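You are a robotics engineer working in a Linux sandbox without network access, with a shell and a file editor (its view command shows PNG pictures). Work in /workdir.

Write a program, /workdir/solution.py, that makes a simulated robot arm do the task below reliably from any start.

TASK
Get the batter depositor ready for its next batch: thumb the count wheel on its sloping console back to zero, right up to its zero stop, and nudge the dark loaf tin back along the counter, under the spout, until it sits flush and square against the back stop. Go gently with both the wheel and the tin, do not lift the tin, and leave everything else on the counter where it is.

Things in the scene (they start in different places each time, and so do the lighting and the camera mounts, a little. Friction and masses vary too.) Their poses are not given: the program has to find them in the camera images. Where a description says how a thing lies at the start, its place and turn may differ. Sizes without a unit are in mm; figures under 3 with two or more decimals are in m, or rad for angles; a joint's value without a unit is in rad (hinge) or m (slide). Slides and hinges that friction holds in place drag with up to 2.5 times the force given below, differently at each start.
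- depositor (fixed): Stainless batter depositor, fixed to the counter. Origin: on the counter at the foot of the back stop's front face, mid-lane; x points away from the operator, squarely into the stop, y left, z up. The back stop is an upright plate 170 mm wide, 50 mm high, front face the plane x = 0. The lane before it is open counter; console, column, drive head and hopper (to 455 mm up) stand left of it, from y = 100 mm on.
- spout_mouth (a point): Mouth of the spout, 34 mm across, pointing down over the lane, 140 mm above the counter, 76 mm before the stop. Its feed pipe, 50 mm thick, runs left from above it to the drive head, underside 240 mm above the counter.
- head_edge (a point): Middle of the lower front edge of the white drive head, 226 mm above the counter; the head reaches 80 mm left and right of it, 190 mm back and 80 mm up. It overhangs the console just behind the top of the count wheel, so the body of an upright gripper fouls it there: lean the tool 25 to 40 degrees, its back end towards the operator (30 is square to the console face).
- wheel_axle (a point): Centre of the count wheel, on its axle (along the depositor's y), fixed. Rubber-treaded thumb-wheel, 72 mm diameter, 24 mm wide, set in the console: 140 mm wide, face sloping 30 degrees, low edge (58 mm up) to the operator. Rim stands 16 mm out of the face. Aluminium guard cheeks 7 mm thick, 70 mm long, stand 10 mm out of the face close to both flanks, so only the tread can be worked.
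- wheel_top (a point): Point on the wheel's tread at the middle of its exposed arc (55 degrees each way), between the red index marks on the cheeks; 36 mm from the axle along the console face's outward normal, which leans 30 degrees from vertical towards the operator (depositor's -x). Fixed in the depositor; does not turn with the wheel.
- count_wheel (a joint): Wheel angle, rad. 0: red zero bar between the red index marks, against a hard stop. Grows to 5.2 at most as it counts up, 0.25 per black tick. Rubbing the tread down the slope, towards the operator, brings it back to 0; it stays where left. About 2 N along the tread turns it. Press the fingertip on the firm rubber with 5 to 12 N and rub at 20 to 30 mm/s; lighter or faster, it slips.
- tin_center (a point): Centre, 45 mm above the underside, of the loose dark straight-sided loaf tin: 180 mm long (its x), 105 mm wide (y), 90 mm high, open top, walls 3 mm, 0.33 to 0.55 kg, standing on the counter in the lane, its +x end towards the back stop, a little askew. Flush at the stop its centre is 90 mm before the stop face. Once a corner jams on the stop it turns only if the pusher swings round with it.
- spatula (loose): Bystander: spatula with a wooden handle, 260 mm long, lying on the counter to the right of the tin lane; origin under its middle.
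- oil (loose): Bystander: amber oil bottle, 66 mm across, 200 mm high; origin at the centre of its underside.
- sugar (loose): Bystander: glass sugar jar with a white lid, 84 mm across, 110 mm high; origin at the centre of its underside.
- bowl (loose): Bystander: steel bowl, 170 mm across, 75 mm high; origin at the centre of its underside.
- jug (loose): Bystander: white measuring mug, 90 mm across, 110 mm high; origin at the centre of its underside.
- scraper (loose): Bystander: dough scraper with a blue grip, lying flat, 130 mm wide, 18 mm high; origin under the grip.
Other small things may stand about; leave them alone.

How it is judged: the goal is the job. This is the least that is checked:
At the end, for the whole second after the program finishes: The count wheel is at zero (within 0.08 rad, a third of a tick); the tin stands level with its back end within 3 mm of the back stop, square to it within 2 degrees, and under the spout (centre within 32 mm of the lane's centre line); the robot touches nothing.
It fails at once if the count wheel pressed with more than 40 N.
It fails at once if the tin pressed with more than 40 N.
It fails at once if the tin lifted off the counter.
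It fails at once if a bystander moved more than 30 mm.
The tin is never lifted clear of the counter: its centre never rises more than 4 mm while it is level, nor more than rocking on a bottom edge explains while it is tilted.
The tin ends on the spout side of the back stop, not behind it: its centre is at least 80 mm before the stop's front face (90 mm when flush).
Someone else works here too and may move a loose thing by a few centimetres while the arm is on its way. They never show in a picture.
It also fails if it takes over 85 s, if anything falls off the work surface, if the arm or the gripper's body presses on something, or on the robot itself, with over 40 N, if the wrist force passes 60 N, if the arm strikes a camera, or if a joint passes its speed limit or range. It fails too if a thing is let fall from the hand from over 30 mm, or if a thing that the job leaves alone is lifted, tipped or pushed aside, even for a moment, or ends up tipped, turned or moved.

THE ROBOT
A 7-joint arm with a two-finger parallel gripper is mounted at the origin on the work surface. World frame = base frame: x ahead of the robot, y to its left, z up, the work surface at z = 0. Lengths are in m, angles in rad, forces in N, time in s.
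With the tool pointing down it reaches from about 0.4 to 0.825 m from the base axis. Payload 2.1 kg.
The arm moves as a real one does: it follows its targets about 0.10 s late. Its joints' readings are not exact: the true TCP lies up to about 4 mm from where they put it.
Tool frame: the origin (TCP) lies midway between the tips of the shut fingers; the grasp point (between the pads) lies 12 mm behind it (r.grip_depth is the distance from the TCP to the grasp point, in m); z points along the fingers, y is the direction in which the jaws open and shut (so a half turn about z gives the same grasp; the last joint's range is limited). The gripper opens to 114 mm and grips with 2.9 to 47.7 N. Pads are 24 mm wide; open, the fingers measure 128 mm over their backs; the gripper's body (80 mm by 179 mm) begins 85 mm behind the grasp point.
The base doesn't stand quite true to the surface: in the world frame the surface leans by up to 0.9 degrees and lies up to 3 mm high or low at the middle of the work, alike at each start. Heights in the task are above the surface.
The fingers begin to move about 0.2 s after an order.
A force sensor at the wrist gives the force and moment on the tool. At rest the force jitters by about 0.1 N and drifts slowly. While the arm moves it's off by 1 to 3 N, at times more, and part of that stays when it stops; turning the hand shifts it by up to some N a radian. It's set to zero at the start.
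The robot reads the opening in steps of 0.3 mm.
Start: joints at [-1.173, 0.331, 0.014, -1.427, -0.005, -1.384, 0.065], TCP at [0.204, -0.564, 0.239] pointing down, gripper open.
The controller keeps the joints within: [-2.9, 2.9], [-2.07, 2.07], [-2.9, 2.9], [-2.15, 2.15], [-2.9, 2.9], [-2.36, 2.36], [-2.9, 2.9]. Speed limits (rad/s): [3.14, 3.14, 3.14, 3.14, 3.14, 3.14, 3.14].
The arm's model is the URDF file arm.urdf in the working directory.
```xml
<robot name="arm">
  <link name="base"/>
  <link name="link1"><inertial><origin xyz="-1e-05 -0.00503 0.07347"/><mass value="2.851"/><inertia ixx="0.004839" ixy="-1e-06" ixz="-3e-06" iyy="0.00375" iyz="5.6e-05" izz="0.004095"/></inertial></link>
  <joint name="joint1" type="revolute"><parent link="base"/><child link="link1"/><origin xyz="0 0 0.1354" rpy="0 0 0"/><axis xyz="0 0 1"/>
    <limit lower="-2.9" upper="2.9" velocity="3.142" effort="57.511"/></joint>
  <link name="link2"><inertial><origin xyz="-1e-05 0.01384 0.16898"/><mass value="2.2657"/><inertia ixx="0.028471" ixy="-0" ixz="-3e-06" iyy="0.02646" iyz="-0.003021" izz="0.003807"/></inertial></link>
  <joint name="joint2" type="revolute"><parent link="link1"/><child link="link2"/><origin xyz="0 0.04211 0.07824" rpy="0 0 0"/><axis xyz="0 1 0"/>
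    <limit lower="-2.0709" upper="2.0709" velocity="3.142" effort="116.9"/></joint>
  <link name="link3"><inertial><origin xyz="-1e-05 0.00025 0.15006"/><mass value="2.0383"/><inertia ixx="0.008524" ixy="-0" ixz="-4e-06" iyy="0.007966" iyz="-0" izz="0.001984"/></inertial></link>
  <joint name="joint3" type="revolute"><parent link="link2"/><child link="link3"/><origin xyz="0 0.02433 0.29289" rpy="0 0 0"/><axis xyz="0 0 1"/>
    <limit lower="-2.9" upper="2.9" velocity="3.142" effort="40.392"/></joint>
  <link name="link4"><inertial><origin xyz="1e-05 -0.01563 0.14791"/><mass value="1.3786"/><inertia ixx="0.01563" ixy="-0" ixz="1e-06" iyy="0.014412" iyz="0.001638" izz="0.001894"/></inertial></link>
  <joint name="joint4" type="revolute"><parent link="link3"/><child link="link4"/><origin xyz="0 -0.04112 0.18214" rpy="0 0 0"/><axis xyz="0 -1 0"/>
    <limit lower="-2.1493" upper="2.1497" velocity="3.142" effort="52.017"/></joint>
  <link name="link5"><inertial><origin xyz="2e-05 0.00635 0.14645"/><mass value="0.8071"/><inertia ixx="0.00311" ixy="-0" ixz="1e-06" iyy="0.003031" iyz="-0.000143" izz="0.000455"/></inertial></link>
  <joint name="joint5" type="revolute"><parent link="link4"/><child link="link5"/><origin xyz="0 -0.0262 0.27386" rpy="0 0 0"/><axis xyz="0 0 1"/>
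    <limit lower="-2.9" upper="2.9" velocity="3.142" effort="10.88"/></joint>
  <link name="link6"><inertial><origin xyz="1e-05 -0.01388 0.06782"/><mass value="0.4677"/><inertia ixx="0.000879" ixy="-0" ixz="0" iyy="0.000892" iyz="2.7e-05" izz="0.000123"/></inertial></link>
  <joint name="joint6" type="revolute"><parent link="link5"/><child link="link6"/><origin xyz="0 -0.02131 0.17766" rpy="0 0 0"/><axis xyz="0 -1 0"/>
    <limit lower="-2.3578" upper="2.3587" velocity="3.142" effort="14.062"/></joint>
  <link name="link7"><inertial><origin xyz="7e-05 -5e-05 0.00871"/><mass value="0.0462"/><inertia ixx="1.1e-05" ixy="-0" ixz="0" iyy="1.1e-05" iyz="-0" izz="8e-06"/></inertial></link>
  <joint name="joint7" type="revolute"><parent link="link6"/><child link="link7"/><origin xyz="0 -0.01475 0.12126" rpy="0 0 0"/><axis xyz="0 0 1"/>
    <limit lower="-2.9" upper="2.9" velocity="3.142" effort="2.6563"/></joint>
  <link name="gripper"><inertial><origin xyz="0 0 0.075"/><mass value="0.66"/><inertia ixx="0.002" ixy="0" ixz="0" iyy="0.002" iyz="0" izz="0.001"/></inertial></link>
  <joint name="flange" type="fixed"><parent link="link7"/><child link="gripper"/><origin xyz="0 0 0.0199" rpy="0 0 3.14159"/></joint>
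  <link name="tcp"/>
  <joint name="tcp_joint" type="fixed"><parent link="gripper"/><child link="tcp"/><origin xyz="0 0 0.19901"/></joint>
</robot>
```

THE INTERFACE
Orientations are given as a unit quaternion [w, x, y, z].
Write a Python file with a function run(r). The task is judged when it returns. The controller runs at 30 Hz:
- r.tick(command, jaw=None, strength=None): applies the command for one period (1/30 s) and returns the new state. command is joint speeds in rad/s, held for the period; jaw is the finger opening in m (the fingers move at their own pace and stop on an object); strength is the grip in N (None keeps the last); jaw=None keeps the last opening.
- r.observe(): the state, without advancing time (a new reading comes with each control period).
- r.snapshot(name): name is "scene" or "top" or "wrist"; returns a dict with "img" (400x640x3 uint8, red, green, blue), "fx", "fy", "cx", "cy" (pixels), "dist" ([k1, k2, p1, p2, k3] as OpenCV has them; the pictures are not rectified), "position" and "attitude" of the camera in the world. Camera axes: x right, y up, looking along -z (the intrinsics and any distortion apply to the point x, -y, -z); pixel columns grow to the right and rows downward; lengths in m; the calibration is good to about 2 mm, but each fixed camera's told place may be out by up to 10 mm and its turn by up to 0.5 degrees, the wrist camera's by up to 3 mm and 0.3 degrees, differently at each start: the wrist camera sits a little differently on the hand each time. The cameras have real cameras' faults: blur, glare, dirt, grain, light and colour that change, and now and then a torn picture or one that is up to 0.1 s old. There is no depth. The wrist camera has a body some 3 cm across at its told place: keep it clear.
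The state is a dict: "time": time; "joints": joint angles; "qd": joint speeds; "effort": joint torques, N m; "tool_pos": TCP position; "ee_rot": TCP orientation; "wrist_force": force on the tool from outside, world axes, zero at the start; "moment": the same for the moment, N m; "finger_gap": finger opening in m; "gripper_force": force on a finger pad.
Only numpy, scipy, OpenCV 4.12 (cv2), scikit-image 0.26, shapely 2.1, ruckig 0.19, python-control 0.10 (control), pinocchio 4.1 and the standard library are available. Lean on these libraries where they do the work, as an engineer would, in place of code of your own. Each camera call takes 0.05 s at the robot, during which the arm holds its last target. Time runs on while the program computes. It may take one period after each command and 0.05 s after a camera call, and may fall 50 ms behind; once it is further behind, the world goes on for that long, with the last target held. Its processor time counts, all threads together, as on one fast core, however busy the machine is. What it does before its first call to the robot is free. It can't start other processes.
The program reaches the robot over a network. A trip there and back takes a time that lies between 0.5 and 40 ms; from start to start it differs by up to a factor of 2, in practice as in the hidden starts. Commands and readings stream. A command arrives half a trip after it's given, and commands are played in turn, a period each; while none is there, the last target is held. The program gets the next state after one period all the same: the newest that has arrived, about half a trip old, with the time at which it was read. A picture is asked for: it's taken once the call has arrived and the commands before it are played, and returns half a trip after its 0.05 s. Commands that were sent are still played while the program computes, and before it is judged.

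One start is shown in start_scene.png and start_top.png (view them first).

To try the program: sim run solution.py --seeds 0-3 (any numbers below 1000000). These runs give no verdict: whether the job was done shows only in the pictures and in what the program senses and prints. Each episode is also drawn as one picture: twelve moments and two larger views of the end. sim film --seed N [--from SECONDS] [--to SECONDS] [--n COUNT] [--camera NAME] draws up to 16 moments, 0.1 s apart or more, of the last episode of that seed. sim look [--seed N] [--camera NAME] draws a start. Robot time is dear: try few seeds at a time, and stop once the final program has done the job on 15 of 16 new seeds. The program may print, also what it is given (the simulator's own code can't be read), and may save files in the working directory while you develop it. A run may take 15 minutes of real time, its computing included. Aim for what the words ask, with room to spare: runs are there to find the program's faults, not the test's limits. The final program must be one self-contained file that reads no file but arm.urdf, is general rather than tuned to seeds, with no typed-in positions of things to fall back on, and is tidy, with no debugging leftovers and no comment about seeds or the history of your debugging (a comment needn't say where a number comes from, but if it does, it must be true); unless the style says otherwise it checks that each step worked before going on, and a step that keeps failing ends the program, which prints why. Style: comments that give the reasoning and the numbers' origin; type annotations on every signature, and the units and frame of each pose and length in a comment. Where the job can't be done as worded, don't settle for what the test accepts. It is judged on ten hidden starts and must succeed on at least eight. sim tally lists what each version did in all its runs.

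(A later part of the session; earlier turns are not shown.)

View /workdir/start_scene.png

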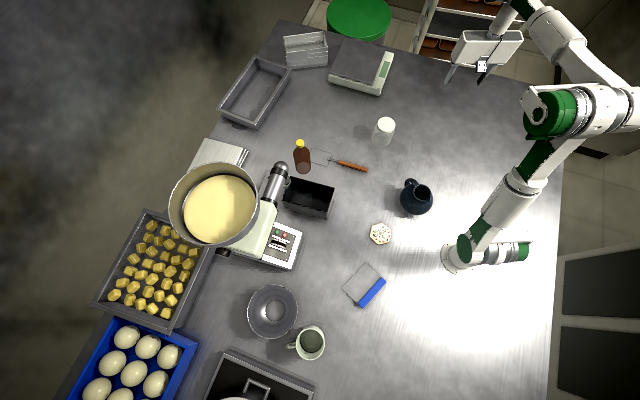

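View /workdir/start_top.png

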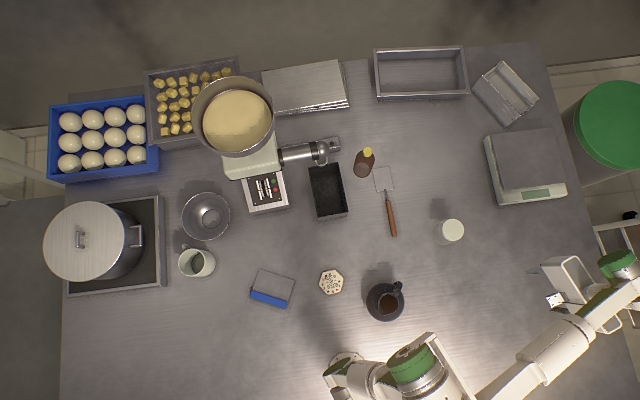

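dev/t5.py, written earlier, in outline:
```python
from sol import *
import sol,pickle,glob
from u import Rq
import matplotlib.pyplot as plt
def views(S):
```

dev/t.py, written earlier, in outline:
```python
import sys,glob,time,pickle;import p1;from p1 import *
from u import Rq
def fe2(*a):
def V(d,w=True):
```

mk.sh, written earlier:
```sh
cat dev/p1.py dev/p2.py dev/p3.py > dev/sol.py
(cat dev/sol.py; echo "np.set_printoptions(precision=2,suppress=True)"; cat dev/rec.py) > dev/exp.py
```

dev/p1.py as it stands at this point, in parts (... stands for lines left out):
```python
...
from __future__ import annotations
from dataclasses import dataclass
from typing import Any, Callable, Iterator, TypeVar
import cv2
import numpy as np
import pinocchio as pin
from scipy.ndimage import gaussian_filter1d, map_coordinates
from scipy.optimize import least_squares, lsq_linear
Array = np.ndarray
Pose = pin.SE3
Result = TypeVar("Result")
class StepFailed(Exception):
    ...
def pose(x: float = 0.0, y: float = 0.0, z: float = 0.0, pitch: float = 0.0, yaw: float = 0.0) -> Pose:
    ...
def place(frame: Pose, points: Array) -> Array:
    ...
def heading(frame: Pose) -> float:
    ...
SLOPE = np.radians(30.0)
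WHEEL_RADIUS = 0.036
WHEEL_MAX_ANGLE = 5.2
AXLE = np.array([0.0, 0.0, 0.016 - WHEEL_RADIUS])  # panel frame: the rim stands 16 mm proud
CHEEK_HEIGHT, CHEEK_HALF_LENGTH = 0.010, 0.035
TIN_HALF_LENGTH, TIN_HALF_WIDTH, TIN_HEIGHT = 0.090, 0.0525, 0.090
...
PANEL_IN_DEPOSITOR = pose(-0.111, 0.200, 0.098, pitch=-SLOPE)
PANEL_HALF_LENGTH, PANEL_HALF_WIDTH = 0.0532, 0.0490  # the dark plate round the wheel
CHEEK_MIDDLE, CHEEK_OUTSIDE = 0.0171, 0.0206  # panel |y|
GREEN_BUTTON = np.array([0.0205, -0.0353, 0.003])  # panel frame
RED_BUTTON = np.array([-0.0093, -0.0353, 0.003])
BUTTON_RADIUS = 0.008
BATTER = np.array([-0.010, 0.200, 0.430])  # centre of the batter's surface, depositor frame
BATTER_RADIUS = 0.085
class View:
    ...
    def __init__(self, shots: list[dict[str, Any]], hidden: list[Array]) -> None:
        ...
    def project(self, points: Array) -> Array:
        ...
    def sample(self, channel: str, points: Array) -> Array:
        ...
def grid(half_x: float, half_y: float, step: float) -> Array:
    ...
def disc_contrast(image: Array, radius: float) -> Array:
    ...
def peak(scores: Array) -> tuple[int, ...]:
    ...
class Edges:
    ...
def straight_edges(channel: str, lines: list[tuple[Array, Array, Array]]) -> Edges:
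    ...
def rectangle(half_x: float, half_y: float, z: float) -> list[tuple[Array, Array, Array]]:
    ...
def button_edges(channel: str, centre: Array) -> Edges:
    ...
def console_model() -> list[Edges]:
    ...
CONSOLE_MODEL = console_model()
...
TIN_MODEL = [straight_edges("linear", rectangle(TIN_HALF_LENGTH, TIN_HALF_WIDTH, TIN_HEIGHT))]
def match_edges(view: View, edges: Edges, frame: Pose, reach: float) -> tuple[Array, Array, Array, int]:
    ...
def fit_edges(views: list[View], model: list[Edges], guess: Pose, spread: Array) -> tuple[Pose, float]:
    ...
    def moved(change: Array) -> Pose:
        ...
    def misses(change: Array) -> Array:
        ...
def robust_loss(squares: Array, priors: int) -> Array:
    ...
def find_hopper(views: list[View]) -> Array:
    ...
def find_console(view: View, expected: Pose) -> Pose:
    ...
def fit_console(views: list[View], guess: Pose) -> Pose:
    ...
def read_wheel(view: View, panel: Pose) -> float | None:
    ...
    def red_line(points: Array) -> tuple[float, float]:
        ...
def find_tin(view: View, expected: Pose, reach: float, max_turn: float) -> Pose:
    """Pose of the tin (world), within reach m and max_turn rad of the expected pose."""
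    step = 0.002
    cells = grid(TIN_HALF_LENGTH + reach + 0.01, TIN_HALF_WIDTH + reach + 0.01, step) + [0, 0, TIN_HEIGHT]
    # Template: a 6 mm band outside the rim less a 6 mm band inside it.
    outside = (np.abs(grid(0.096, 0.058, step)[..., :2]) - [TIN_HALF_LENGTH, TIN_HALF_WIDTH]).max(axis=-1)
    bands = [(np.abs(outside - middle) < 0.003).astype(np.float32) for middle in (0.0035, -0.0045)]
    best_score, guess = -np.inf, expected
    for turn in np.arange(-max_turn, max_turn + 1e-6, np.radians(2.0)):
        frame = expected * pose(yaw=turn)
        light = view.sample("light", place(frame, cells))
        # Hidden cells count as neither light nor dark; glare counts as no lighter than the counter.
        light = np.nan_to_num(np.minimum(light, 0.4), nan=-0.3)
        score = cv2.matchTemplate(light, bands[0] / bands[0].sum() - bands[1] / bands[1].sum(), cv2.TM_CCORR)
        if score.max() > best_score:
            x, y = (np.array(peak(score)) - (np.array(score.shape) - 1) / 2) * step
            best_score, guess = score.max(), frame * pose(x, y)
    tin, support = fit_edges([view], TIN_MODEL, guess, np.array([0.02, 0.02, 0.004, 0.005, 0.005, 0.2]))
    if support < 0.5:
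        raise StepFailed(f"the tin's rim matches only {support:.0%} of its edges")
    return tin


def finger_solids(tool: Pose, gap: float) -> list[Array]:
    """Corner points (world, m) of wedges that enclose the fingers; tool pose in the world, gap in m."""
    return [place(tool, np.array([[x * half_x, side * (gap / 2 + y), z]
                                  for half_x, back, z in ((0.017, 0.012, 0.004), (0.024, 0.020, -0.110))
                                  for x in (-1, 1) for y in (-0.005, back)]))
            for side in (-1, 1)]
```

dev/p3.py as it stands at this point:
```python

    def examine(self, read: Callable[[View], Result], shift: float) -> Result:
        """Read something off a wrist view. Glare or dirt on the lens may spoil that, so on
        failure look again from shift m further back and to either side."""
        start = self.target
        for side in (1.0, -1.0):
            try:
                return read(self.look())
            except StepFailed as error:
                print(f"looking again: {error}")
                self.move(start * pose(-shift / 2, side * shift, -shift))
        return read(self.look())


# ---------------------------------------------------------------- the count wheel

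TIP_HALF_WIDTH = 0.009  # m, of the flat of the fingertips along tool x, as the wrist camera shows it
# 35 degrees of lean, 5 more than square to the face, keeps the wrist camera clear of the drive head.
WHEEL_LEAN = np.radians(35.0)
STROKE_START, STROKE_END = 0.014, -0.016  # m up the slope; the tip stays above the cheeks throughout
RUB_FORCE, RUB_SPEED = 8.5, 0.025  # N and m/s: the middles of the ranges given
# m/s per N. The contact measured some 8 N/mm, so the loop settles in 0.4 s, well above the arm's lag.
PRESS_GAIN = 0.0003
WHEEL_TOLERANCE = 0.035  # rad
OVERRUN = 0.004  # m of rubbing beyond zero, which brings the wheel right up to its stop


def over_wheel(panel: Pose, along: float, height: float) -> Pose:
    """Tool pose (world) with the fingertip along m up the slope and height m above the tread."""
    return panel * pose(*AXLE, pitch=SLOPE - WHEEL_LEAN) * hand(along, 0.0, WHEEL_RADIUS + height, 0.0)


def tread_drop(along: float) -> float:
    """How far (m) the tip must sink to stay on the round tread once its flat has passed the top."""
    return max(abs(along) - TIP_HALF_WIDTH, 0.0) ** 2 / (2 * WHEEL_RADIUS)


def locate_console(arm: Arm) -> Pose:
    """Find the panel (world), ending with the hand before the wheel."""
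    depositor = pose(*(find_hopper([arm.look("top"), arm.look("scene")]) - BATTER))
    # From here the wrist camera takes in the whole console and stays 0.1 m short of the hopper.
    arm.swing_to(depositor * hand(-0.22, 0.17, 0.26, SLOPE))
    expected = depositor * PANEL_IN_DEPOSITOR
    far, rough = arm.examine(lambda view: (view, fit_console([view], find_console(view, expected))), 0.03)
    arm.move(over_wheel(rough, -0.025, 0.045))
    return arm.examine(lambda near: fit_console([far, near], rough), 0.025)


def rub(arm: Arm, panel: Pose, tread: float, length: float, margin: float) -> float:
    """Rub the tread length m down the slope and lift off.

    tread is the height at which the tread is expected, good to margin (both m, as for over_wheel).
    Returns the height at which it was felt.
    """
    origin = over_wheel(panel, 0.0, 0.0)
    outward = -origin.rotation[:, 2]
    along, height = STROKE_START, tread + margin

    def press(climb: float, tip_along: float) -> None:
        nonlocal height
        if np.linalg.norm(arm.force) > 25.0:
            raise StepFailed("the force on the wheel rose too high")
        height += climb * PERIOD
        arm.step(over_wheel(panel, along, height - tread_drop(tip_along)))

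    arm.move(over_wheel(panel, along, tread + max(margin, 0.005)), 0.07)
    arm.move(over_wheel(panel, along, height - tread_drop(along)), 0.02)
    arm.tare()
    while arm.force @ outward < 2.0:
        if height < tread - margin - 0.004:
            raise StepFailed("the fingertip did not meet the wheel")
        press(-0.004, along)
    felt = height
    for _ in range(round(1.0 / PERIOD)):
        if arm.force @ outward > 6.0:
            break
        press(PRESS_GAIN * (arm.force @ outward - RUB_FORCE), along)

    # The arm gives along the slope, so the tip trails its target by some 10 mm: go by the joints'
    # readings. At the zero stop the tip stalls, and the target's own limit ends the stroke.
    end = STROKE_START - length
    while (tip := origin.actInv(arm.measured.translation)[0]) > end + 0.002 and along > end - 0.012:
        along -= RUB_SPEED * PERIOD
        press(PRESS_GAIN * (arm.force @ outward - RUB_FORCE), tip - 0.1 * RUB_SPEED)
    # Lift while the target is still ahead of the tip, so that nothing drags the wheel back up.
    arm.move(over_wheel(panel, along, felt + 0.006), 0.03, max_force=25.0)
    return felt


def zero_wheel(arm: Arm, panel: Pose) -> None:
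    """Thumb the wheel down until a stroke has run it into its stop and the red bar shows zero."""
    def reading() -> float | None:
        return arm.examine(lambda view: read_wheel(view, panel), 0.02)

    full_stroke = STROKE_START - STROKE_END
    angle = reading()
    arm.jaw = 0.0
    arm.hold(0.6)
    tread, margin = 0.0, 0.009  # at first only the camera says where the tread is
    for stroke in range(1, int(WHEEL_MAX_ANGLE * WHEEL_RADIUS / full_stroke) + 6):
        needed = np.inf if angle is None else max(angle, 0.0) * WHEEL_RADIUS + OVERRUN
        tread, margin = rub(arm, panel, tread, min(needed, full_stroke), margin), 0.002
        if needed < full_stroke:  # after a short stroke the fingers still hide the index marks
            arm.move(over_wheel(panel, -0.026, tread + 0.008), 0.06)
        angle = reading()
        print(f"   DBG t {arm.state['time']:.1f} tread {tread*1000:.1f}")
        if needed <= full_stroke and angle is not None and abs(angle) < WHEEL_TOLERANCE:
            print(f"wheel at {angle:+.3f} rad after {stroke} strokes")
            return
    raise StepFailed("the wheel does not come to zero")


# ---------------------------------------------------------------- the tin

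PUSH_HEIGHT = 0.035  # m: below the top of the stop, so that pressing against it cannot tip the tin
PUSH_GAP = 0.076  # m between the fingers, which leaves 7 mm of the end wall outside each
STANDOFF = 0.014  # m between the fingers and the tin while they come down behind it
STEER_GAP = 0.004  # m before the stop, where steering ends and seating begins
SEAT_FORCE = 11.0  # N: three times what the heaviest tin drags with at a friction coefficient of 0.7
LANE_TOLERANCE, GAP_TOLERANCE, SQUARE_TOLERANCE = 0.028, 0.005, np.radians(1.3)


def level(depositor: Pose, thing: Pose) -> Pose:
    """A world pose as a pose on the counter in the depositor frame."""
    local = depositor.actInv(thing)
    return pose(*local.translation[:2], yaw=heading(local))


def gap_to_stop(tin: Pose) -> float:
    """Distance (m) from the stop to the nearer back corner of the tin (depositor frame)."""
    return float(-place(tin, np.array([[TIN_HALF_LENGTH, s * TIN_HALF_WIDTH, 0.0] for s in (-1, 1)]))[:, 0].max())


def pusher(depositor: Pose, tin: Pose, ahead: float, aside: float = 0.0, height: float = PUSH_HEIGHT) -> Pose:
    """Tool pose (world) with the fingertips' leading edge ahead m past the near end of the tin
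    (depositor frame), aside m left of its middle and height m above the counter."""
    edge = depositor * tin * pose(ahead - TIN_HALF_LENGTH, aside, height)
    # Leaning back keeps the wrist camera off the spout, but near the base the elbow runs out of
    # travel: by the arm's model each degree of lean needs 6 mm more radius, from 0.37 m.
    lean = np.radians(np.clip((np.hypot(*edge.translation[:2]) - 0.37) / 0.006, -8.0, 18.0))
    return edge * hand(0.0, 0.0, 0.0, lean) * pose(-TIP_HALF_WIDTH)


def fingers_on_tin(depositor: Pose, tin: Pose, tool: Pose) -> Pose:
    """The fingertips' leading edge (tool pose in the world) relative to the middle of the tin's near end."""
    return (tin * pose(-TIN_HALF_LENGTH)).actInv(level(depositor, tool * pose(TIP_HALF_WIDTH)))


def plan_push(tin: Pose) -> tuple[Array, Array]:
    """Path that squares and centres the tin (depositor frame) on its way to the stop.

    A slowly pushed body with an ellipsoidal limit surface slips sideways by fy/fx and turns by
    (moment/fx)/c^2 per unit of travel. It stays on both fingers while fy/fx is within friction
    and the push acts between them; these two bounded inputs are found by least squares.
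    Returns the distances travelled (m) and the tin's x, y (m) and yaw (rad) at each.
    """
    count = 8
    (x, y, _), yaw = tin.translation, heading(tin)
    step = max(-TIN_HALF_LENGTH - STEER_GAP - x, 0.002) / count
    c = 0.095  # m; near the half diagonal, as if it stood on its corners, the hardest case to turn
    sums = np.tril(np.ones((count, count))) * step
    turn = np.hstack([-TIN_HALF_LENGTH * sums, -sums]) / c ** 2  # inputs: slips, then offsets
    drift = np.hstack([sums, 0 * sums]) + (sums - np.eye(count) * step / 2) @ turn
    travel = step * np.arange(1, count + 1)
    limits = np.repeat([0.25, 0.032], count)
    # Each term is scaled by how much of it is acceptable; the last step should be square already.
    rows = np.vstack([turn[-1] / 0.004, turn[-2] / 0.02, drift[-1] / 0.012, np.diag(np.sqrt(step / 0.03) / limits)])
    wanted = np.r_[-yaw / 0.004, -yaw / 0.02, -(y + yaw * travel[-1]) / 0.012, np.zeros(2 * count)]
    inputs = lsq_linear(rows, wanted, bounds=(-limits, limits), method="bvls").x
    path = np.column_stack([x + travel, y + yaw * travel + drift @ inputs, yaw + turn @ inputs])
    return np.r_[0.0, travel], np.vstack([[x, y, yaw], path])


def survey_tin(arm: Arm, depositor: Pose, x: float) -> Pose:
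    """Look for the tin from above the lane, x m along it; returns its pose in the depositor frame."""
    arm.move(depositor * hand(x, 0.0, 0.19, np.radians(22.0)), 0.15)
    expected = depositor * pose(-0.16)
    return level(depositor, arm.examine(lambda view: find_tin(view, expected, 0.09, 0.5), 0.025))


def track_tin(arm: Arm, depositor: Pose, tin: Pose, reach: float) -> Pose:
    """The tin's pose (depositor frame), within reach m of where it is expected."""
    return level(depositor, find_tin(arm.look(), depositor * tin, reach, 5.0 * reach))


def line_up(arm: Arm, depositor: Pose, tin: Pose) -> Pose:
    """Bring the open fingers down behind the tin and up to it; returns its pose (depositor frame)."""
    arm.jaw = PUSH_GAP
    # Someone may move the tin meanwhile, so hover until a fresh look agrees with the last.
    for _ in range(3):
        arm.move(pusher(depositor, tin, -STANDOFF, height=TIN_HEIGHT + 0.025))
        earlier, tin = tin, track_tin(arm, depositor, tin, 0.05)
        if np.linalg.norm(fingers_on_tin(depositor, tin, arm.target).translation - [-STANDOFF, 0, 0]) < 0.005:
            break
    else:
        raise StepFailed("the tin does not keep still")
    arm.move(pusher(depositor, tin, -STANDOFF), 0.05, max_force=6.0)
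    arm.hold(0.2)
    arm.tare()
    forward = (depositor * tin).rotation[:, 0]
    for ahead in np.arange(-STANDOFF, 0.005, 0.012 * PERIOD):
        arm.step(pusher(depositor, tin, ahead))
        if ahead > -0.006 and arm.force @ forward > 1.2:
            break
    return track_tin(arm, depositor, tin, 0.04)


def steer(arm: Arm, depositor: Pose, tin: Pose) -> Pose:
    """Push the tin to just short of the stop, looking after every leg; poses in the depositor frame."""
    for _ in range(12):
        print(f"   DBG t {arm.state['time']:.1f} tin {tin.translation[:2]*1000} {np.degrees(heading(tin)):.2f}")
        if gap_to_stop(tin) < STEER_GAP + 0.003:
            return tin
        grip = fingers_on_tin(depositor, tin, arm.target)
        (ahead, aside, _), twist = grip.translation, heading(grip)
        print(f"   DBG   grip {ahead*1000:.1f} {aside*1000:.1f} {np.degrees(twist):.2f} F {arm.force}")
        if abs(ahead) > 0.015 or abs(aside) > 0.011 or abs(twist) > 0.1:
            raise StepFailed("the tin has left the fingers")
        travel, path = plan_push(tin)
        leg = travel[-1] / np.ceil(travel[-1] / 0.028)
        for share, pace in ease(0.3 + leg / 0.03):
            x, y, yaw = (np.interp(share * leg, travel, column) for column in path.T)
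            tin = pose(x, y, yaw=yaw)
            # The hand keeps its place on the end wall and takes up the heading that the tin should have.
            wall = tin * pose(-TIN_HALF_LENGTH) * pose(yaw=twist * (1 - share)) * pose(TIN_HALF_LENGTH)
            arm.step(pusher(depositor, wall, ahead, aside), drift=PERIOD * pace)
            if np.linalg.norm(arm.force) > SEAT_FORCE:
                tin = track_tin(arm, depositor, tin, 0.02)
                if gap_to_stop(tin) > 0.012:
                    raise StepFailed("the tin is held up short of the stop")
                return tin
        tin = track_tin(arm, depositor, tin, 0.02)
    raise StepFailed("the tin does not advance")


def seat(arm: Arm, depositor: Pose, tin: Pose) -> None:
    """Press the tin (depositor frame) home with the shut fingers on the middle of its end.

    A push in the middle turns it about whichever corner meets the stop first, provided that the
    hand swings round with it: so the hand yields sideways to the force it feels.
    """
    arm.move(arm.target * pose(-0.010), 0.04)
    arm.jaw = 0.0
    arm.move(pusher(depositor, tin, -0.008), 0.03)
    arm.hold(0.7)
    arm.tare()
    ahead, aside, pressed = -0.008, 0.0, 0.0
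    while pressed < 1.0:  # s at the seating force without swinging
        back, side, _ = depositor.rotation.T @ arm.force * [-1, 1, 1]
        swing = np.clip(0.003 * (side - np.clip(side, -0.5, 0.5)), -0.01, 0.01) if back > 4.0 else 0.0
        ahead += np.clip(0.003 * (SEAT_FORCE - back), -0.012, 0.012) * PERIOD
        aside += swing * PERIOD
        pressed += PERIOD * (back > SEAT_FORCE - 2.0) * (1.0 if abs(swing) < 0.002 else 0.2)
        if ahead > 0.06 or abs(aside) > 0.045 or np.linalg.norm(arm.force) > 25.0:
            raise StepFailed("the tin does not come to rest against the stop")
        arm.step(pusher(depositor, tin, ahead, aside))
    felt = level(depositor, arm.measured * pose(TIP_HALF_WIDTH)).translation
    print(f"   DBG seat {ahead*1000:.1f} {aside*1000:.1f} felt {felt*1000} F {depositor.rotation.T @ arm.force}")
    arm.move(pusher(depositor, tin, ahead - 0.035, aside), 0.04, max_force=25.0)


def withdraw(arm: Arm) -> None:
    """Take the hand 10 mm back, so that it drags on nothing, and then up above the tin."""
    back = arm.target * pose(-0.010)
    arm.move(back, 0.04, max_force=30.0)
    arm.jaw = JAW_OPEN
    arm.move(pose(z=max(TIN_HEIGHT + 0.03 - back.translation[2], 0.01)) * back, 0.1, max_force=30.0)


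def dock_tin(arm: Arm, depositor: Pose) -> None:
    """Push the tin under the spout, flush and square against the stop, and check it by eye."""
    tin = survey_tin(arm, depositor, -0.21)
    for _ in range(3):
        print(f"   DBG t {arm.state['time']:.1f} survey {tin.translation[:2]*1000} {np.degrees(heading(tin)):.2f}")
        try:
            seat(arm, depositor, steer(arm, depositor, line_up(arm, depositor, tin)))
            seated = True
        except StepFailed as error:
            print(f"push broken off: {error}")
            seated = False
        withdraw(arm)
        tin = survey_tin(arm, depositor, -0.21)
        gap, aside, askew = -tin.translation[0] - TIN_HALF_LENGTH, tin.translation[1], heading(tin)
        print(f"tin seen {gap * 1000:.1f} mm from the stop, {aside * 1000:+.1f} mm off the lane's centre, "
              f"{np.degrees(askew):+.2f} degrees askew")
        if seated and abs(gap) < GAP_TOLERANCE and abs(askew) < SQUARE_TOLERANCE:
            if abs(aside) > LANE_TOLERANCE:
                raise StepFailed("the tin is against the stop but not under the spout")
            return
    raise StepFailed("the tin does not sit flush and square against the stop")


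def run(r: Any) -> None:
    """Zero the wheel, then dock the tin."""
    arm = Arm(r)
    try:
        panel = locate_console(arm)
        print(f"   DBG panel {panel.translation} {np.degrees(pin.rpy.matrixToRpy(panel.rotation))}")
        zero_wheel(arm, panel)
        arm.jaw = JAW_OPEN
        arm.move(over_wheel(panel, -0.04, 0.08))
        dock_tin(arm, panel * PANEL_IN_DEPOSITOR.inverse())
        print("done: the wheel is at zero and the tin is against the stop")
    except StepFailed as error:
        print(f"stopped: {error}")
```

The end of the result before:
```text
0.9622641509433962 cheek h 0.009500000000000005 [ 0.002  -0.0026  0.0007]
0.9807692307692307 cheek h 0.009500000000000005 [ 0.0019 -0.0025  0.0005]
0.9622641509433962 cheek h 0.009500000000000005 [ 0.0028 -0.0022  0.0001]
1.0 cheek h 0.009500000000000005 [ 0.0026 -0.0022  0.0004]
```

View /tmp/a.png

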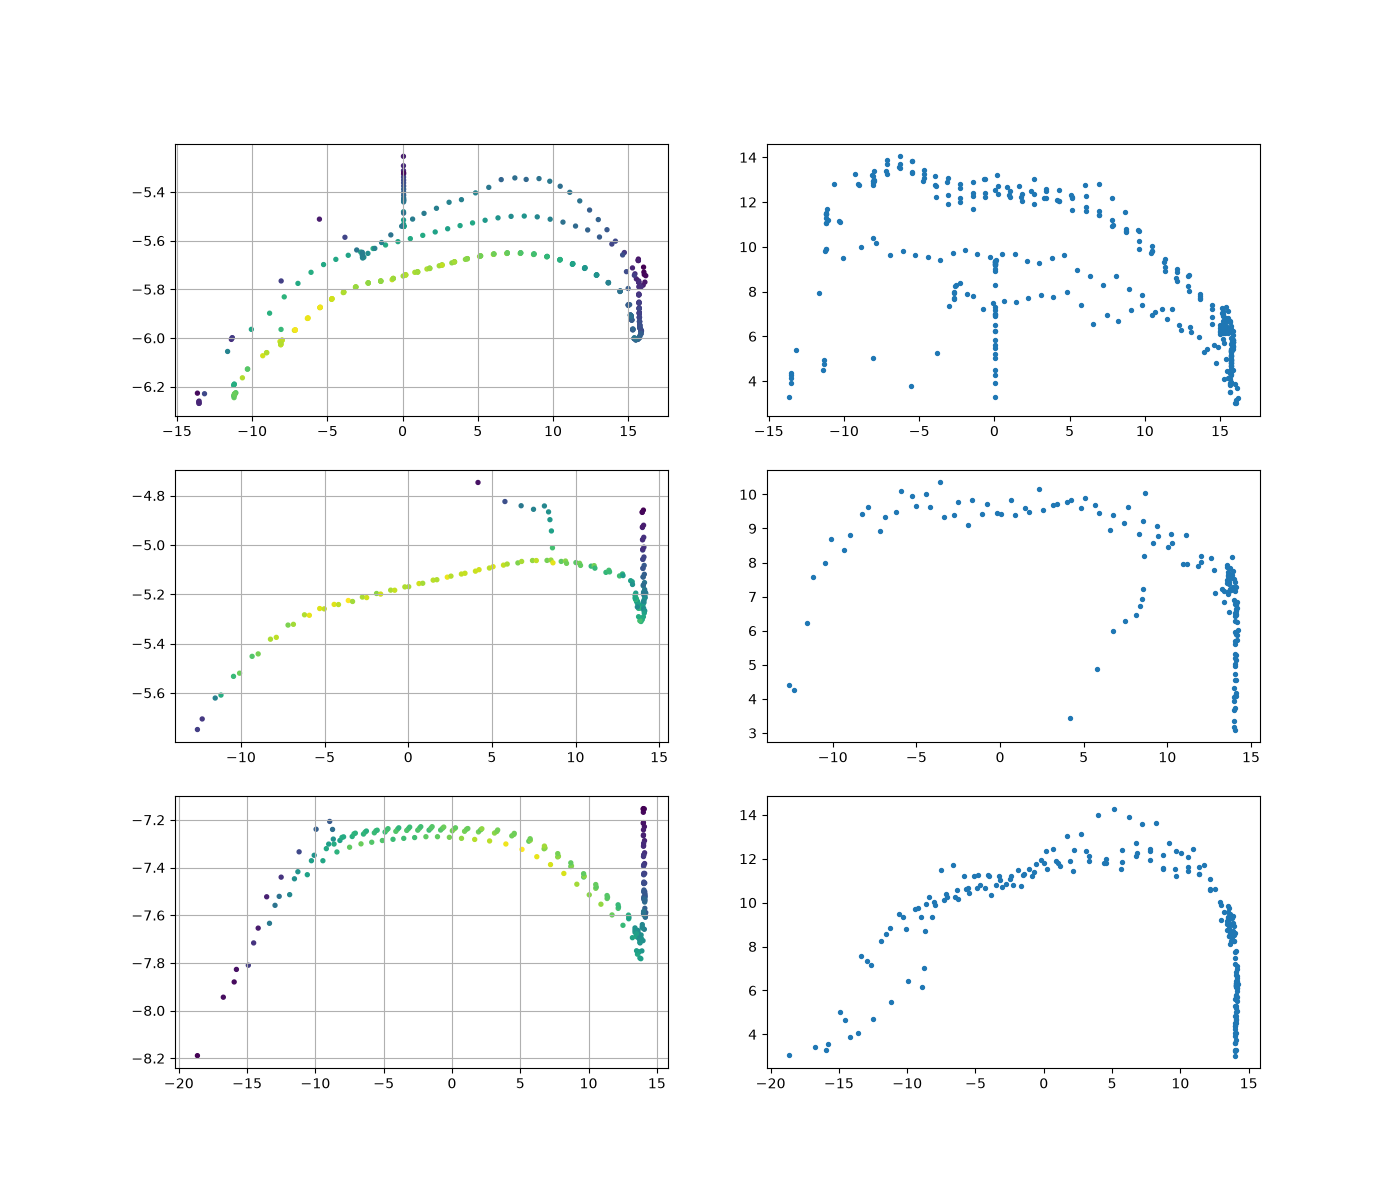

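```bash
cd /workdir; python - <<'E'
def rep(s,a,b):
    assert s.count(a)==1,(a,s.count(a));return s.replace(a,b)
s=open('dev/p1.py').read()
a=s.index("    # Template: a 6 mm band");b=s.index("        if score.max() > best_score")
s=s[:a]+'''    # The tin is dark, so the picture lightens outwards across all four sides of its rim.
    rows, columns = round(2 * TIN_HALF_LENGTH / step) + 1, round(2 * TIN_HALF_WIDTH / step) + 1
    ends, sides = np.zeros((2, rows, columns), np.float32)
    ends[0], ends[-1], sides[:, 0], sides[:, -1] = -1, 1, -1, 1
    best_score, guess = -np.inf, expected
    for turn in np.arange(-max_turn, max_turn + 1e-6, np.radians(2.0)):
        frame = expected * pose(yaw=turn)
        light = cv2.blur(view.sample("linear", place(frame, cells)), (1, 1))
        # Saturating the contrast keeps a short glint from outweighing a long edge.
        rises = [np.tanh(np.nan_to_num(gaussian_filter1d(light, 0.8, axis, order=1, truncate=2.5)) / 0.15)
                 for axis in (0, 1)]
        score = sum(cv2.matchTemplate(rise, outline, cv2.TM_CCORR) for rise, outline in zip(rises, (ends, sides)))
'''.replace('cv2.blur(view.sample("linear", place(frame, cells)), (1, 1))','view.sample("linear", place(frame, cells))')+s[b:]
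s=rep(s,"for half_x, back, z in ((0.017, 0.012, 0.004), (0.024, 0.020, -0.110))","for half_x, back, z in ((0.013, 0.010, 0.002), (0.022, 0.018, -0.110))")
s=rep(s,"for y in (-0.005, back)","for y in (-0.004, back)")
open('dev/p1.py','w').write(s)

s=open('dev/p3.py').read()
s=rep(s,"TIP_HALF_WIDTH = 0.009  # m, of the flat of the fingertips along tool x, as the wrist camera shows it","TIP_FLAT = 0.007  # m either way along tool x: the flat of the fingertips, measured by feel on the tread")
s=rep(s,"abs(along) - TIP_HALF_WIDTH","abs(along) - TIP_FLAT")
s=s.replace("TIP_HALF_WIDTH","PAD_EDGE")
s=rep(s,"PUSH_HEIGHT = ","PAD_EDGE = 0.011  # m along tool x from the TCP to the edge that pushes; the 24 mm pads narrow at the tip\nPUSH_HEIGHT = ")
s=rep(s,"0.014, -0.016","0.013, -0.017")
s=rep(s,"some 8 N/mm, so the loop settles in 0.4 s, well above the arm's lag.\nPRESS_GAIN = 0.0003","some 10 N/mm, so the loop's time constant is 0.25 s, above the arm's lag.\nPRESS_GAIN = 0.0004")
s=rep(s,"tread - margin - 0.004","tread - 2 * margin - 0.001")
s=rep(s,"outward > 6.0","outward > 5.5")
a=s.index("def survey_tin");b=s.index("def track_tin")
s=s[:a]+'''def survey(arm: Arm, depositor: Pose) -> tuple[Pose, Pose]:
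    """Look from above the lane; returns the depositor's pose (world) and the tin's in that frame.

    Both come from one view, so the errors of the joints and the camera's mounting cancel.
    """
    def read(view: View) -> tuple[Pose, Pose]:
        seen = fit_console([view], depositor * PANEL_IN_DEPOSITOR) * PANEL_IN_DEPOSITOR.inverse()
        return seen, level(seen, find_tin(view, seen * pose(-0.16), 0.09, 0.5))

    arm.move(depositor * hand(-0.21, 0.025, 0.20, np.radians(24.0)), 0.15)
    return arm.examine(read, 0.025)


'''+s[b:]
s=rep(s,"    tin = survey_tin(arm, depositor, -0.21)\n    for","    depositor, tin = survey(arm, depositor)\n    for")
s=rep(s,"tin = survey_tin(arm, depositor, -0.21)","depositor, tin = survey(arm, depositor)")
a=s.index("    ahead, aside, pressed =");b=s.index("def withdraw")
s=s[:a]+'''    ahead, aside, height, settled = -0.008, 0.0, PUSH_HEIGHT, 0.0
    for _ in range(round(12.0 / PERIOD)):
        back, side, up = depositor.rotation.T @ arm.force * [-1, 1, 1]
        swing = np.clip(0.003 * (side - np.clip(side, -0.5, 0.5)), -0.01, 0.01) if back > 4.0 else 0.0
        ahead += np.clip(0.002 * (SEAT_FORCE - back), -0.012, 0.012) * PERIOD
        aside += swing * PERIOD
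        # Under load the arm bears down on the tin, which would hinder its turning. Ease that
        # off, but keep 2 N of it so that the fingers never lift.
        if back > 3.0:
            height = np.clip(height + 0.0008 * (up - 2.0) * PERIOD, PUSH_HEIGHT - 0.002, PUSH_HEIGHT + 0.005)
        if ahead > 0.06 or abs(aside) > 0.045 or np.linalg.norm(arm.force) > 25.0:
            break
        arm.step(pusher(depositor, tin, ahead, aside, height))
        settled = settled + PERIOD if back > SEAT_FORCE - 2.0 and abs(swing) < 0.003 else 0.0
        if settled > 0.7:
            felt = level(depositor, arm.measured * pose(PAD_EDGE)).translation
            print(f"   DBG seat {ahead*1000:.1f} {aside*1000:.1f} {height*1000:.1f} felt {felt*1000} F {depositor.rotation.T @ arm.force}")
            return
    raise StepFailed("the tin does not come to rest against the stop")


'''+s[b:]
a=s.index("def withdraw");b=s.index("def dock_tin")
s=s[:a]+'''def withdraw(arm: Arm) -> None:
    """Unload the arm, take the hand 20 mm back so that it drags on nothing, and raise it above the tin."""
    arm.move(arm.measured, 0.02, max_force=30.0)
    back = arm.target * pose(-0.020)
    back.translation[2] = arm.target.translation[2]
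    arm.move(back, 0.04, max_force=30.0)
    arm.jaw = JAW_OPEN
    arm.move(pose(z=max(TIN_HEIGHT + 0.03 - back.translation[2], 0.01)) * back, 0.1, max_force=30.0)


'''+s[b:]
s=rep(s,"SEAT_FORCE = 11.0  # N: three times what the heaviest tin drags with at a friction coefficient of 0.7","SEAT_FORCE = 10.0  # N: a quarter of what the tin may bear, and far above the 1 to 2 N it drags with")
s=rep(s,"    arm.move(arm.target * pose(-0.010), 0.04)\n    arm.jaw = 0.0\n    arm.move(pusher(depositor, tin, -0.008), 0.03)\n    arm.hold(0.7)","    arm.move(pusher(depositor, tin, -0.008), 0.02)\n    arm.jaw = 0.0\n    arm.hold(1.0)")
s=rep(s,'''        print("done: the wheel is at zero and the tin is against the stop")
''','''        print("done: the wheel is at zero and the tin is against the stop")
        arm.move(panel * PANEL_IN_DEPOSITOR.inverse()*hand(-0.165,-0.02,0.17,np.radians(36)));arm.look() # DBG
''')
open('dev/p3.py','w').write(s)
E
sh dev/mk.sh; cat > dev/t6.py <<'E'
from t5 import *
import sys
fe=sol.fit_edges
def fe2(*a):
    r=fe(*a);fe2.s=r[1];return r
sol.fit_edges=fe2
for f in sys.argv[1:]:
    T,S=pickle.load(open(f,'rb'));vs=views(S);panel=panel_of(S,vs);dep=panel*PANEL_IN_DEPOSITOR.inverse();print(f)
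    for v in vs:
        tool=Pose(Rq(v.s['ee_rot']),v.s['tool_pos']);l=level(dep,tool*pose(PAD_EDGE))
        if l.translation[1]>.1:continue
        try:
          if v.s['finger_gap']>.1:
            d=fit_console([v],panel)*PANEL_IN_DEPOSITOR.inverse();su=fe2.s;tin=level(d,find_tin(v,d*pose(-.16),.09,.5));print('survey',round(su,2),end=' ')
          else: tin=level(dep,find_tin(v,dep*l*pose(.095),.03,.15))
          print(round(v.t,1),tin.translation[:2]*1000,round(np.degrees(heading(tin)),2),round(fe2.s,2),fingers_on_tin(dep,tin,tool).translation[:2]*1000)
        except StepFailed as e:print(v.t,e)
E
python dev/t6.py dev/data/r_1799218496* dev/data/r_1799218511*
```

```text
dev/data/r_1799218496_614.pkl
survey 0.89 23.8 [-170.6661    3.2238] -9.82 0.95 [61.4104 -7.8795]
25.2 [-170.6083    0.1121] -10.06 0.9 [-11.197   1.156]
29.1667 the tin's rim matches only 40% of its edges
30.7 [-143.4879   -5.8212] -5.88 0.84 [ 2.2794 -0.3885]
32.1 [-120.6021   -8.3944] -2.4 0.88 [ 2.2664 -0.3674]
33.7 [-97.3868  -8.6466] -0.15 0.88 [ 2.2808 -0.3396]
survey 0.9 41.2 [-88.5225  -4.132 ] 0.45 0.8 [-21.5588   4.8604]
dev/data/r_1799218511_7141.pkl
survey 0.88 29.3 [-197.2031   -3.1256] -7.37 0.77 [86.4429  2.9367]
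30.8 [-196.2374   -5.9179] -7.7 0.98 [-12.4155   1.0715]
34.8 [-189.9585   -7.3032] -7.71 1.0 [-0.2883  0.0535]
36.3 [-166.0155  -10.0765] -4.12 1.0 [0.1718 0.0319]
37.7 [-144.9888  -10.8296] -1.71 1.0 [0.2291 0.1538]
39.3 [-119.5838   -9.7878] -0.19 1.0 [0.2533 0.1744]
40.9 [-94.0428  -7.9068] 0.11 1.0 [0.2495 0.1936]
survey 0.87 48.8 [-87.7396  -4.0269] 0.32 0.9 [-23.167   3.627]
```

```bash
cd /workdir; cat > dev/t7.py <<'E'
from t5 import *
import sys
from t import draw
T,S=pickle.load(open(sys.argv[1],'rb'));vs=views(S);panel=panel_of(S,vs);dep=panel*PANEL_IN_DEPOSITOR.inverse()
fe=sol.fit_edges
def fe2(*a):
    r=fe(*a);fe2.r=r;fe2.g=a[2];return r
sol.fit_edges=fe2
ims=[]
for tt in sys.argv[2:]:
    v=min(vs,key=lambda v:abs(v.t-float(tt)));tool=Pose(Rq(v.s['ee_rot']),v.s['tool_pos']);l=level(dep,tool*pose(PAD_EDGE))
    try:find_tin(v,dep*l*pose(.095),.03,.15) if v.s['finger_gap']<.1 else find_tin(v,dep*pose(-.16),.09,.5)
    except StepFailed as e:print(e)
    print(fe2.r[1],dep.actInv(fe2.r[0]).translation,dep.actInv(fe2.g).translation)
    ims.append(draw({'img':v.img},v,[(TIN_MODEL,fe2.r[0])]))
cv2.imwrite('/tmp/a.png',np.vstack(ims))
E
python dev/t7.py dev/data/r_1799218496_614.pkl 29.2 33.7
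```

View /tmp/a.png

```text
the tin's rim matches only 40% of its edges
0.3953488372093023 [-0.1636 -0.0029 -0.0036] [-0.1632 -0.0016 -0.    ]
0.8837209302325582 [-0.0974 -0.0086 -0.0025] [-0.0961 -0.0088 -0.    ]
```

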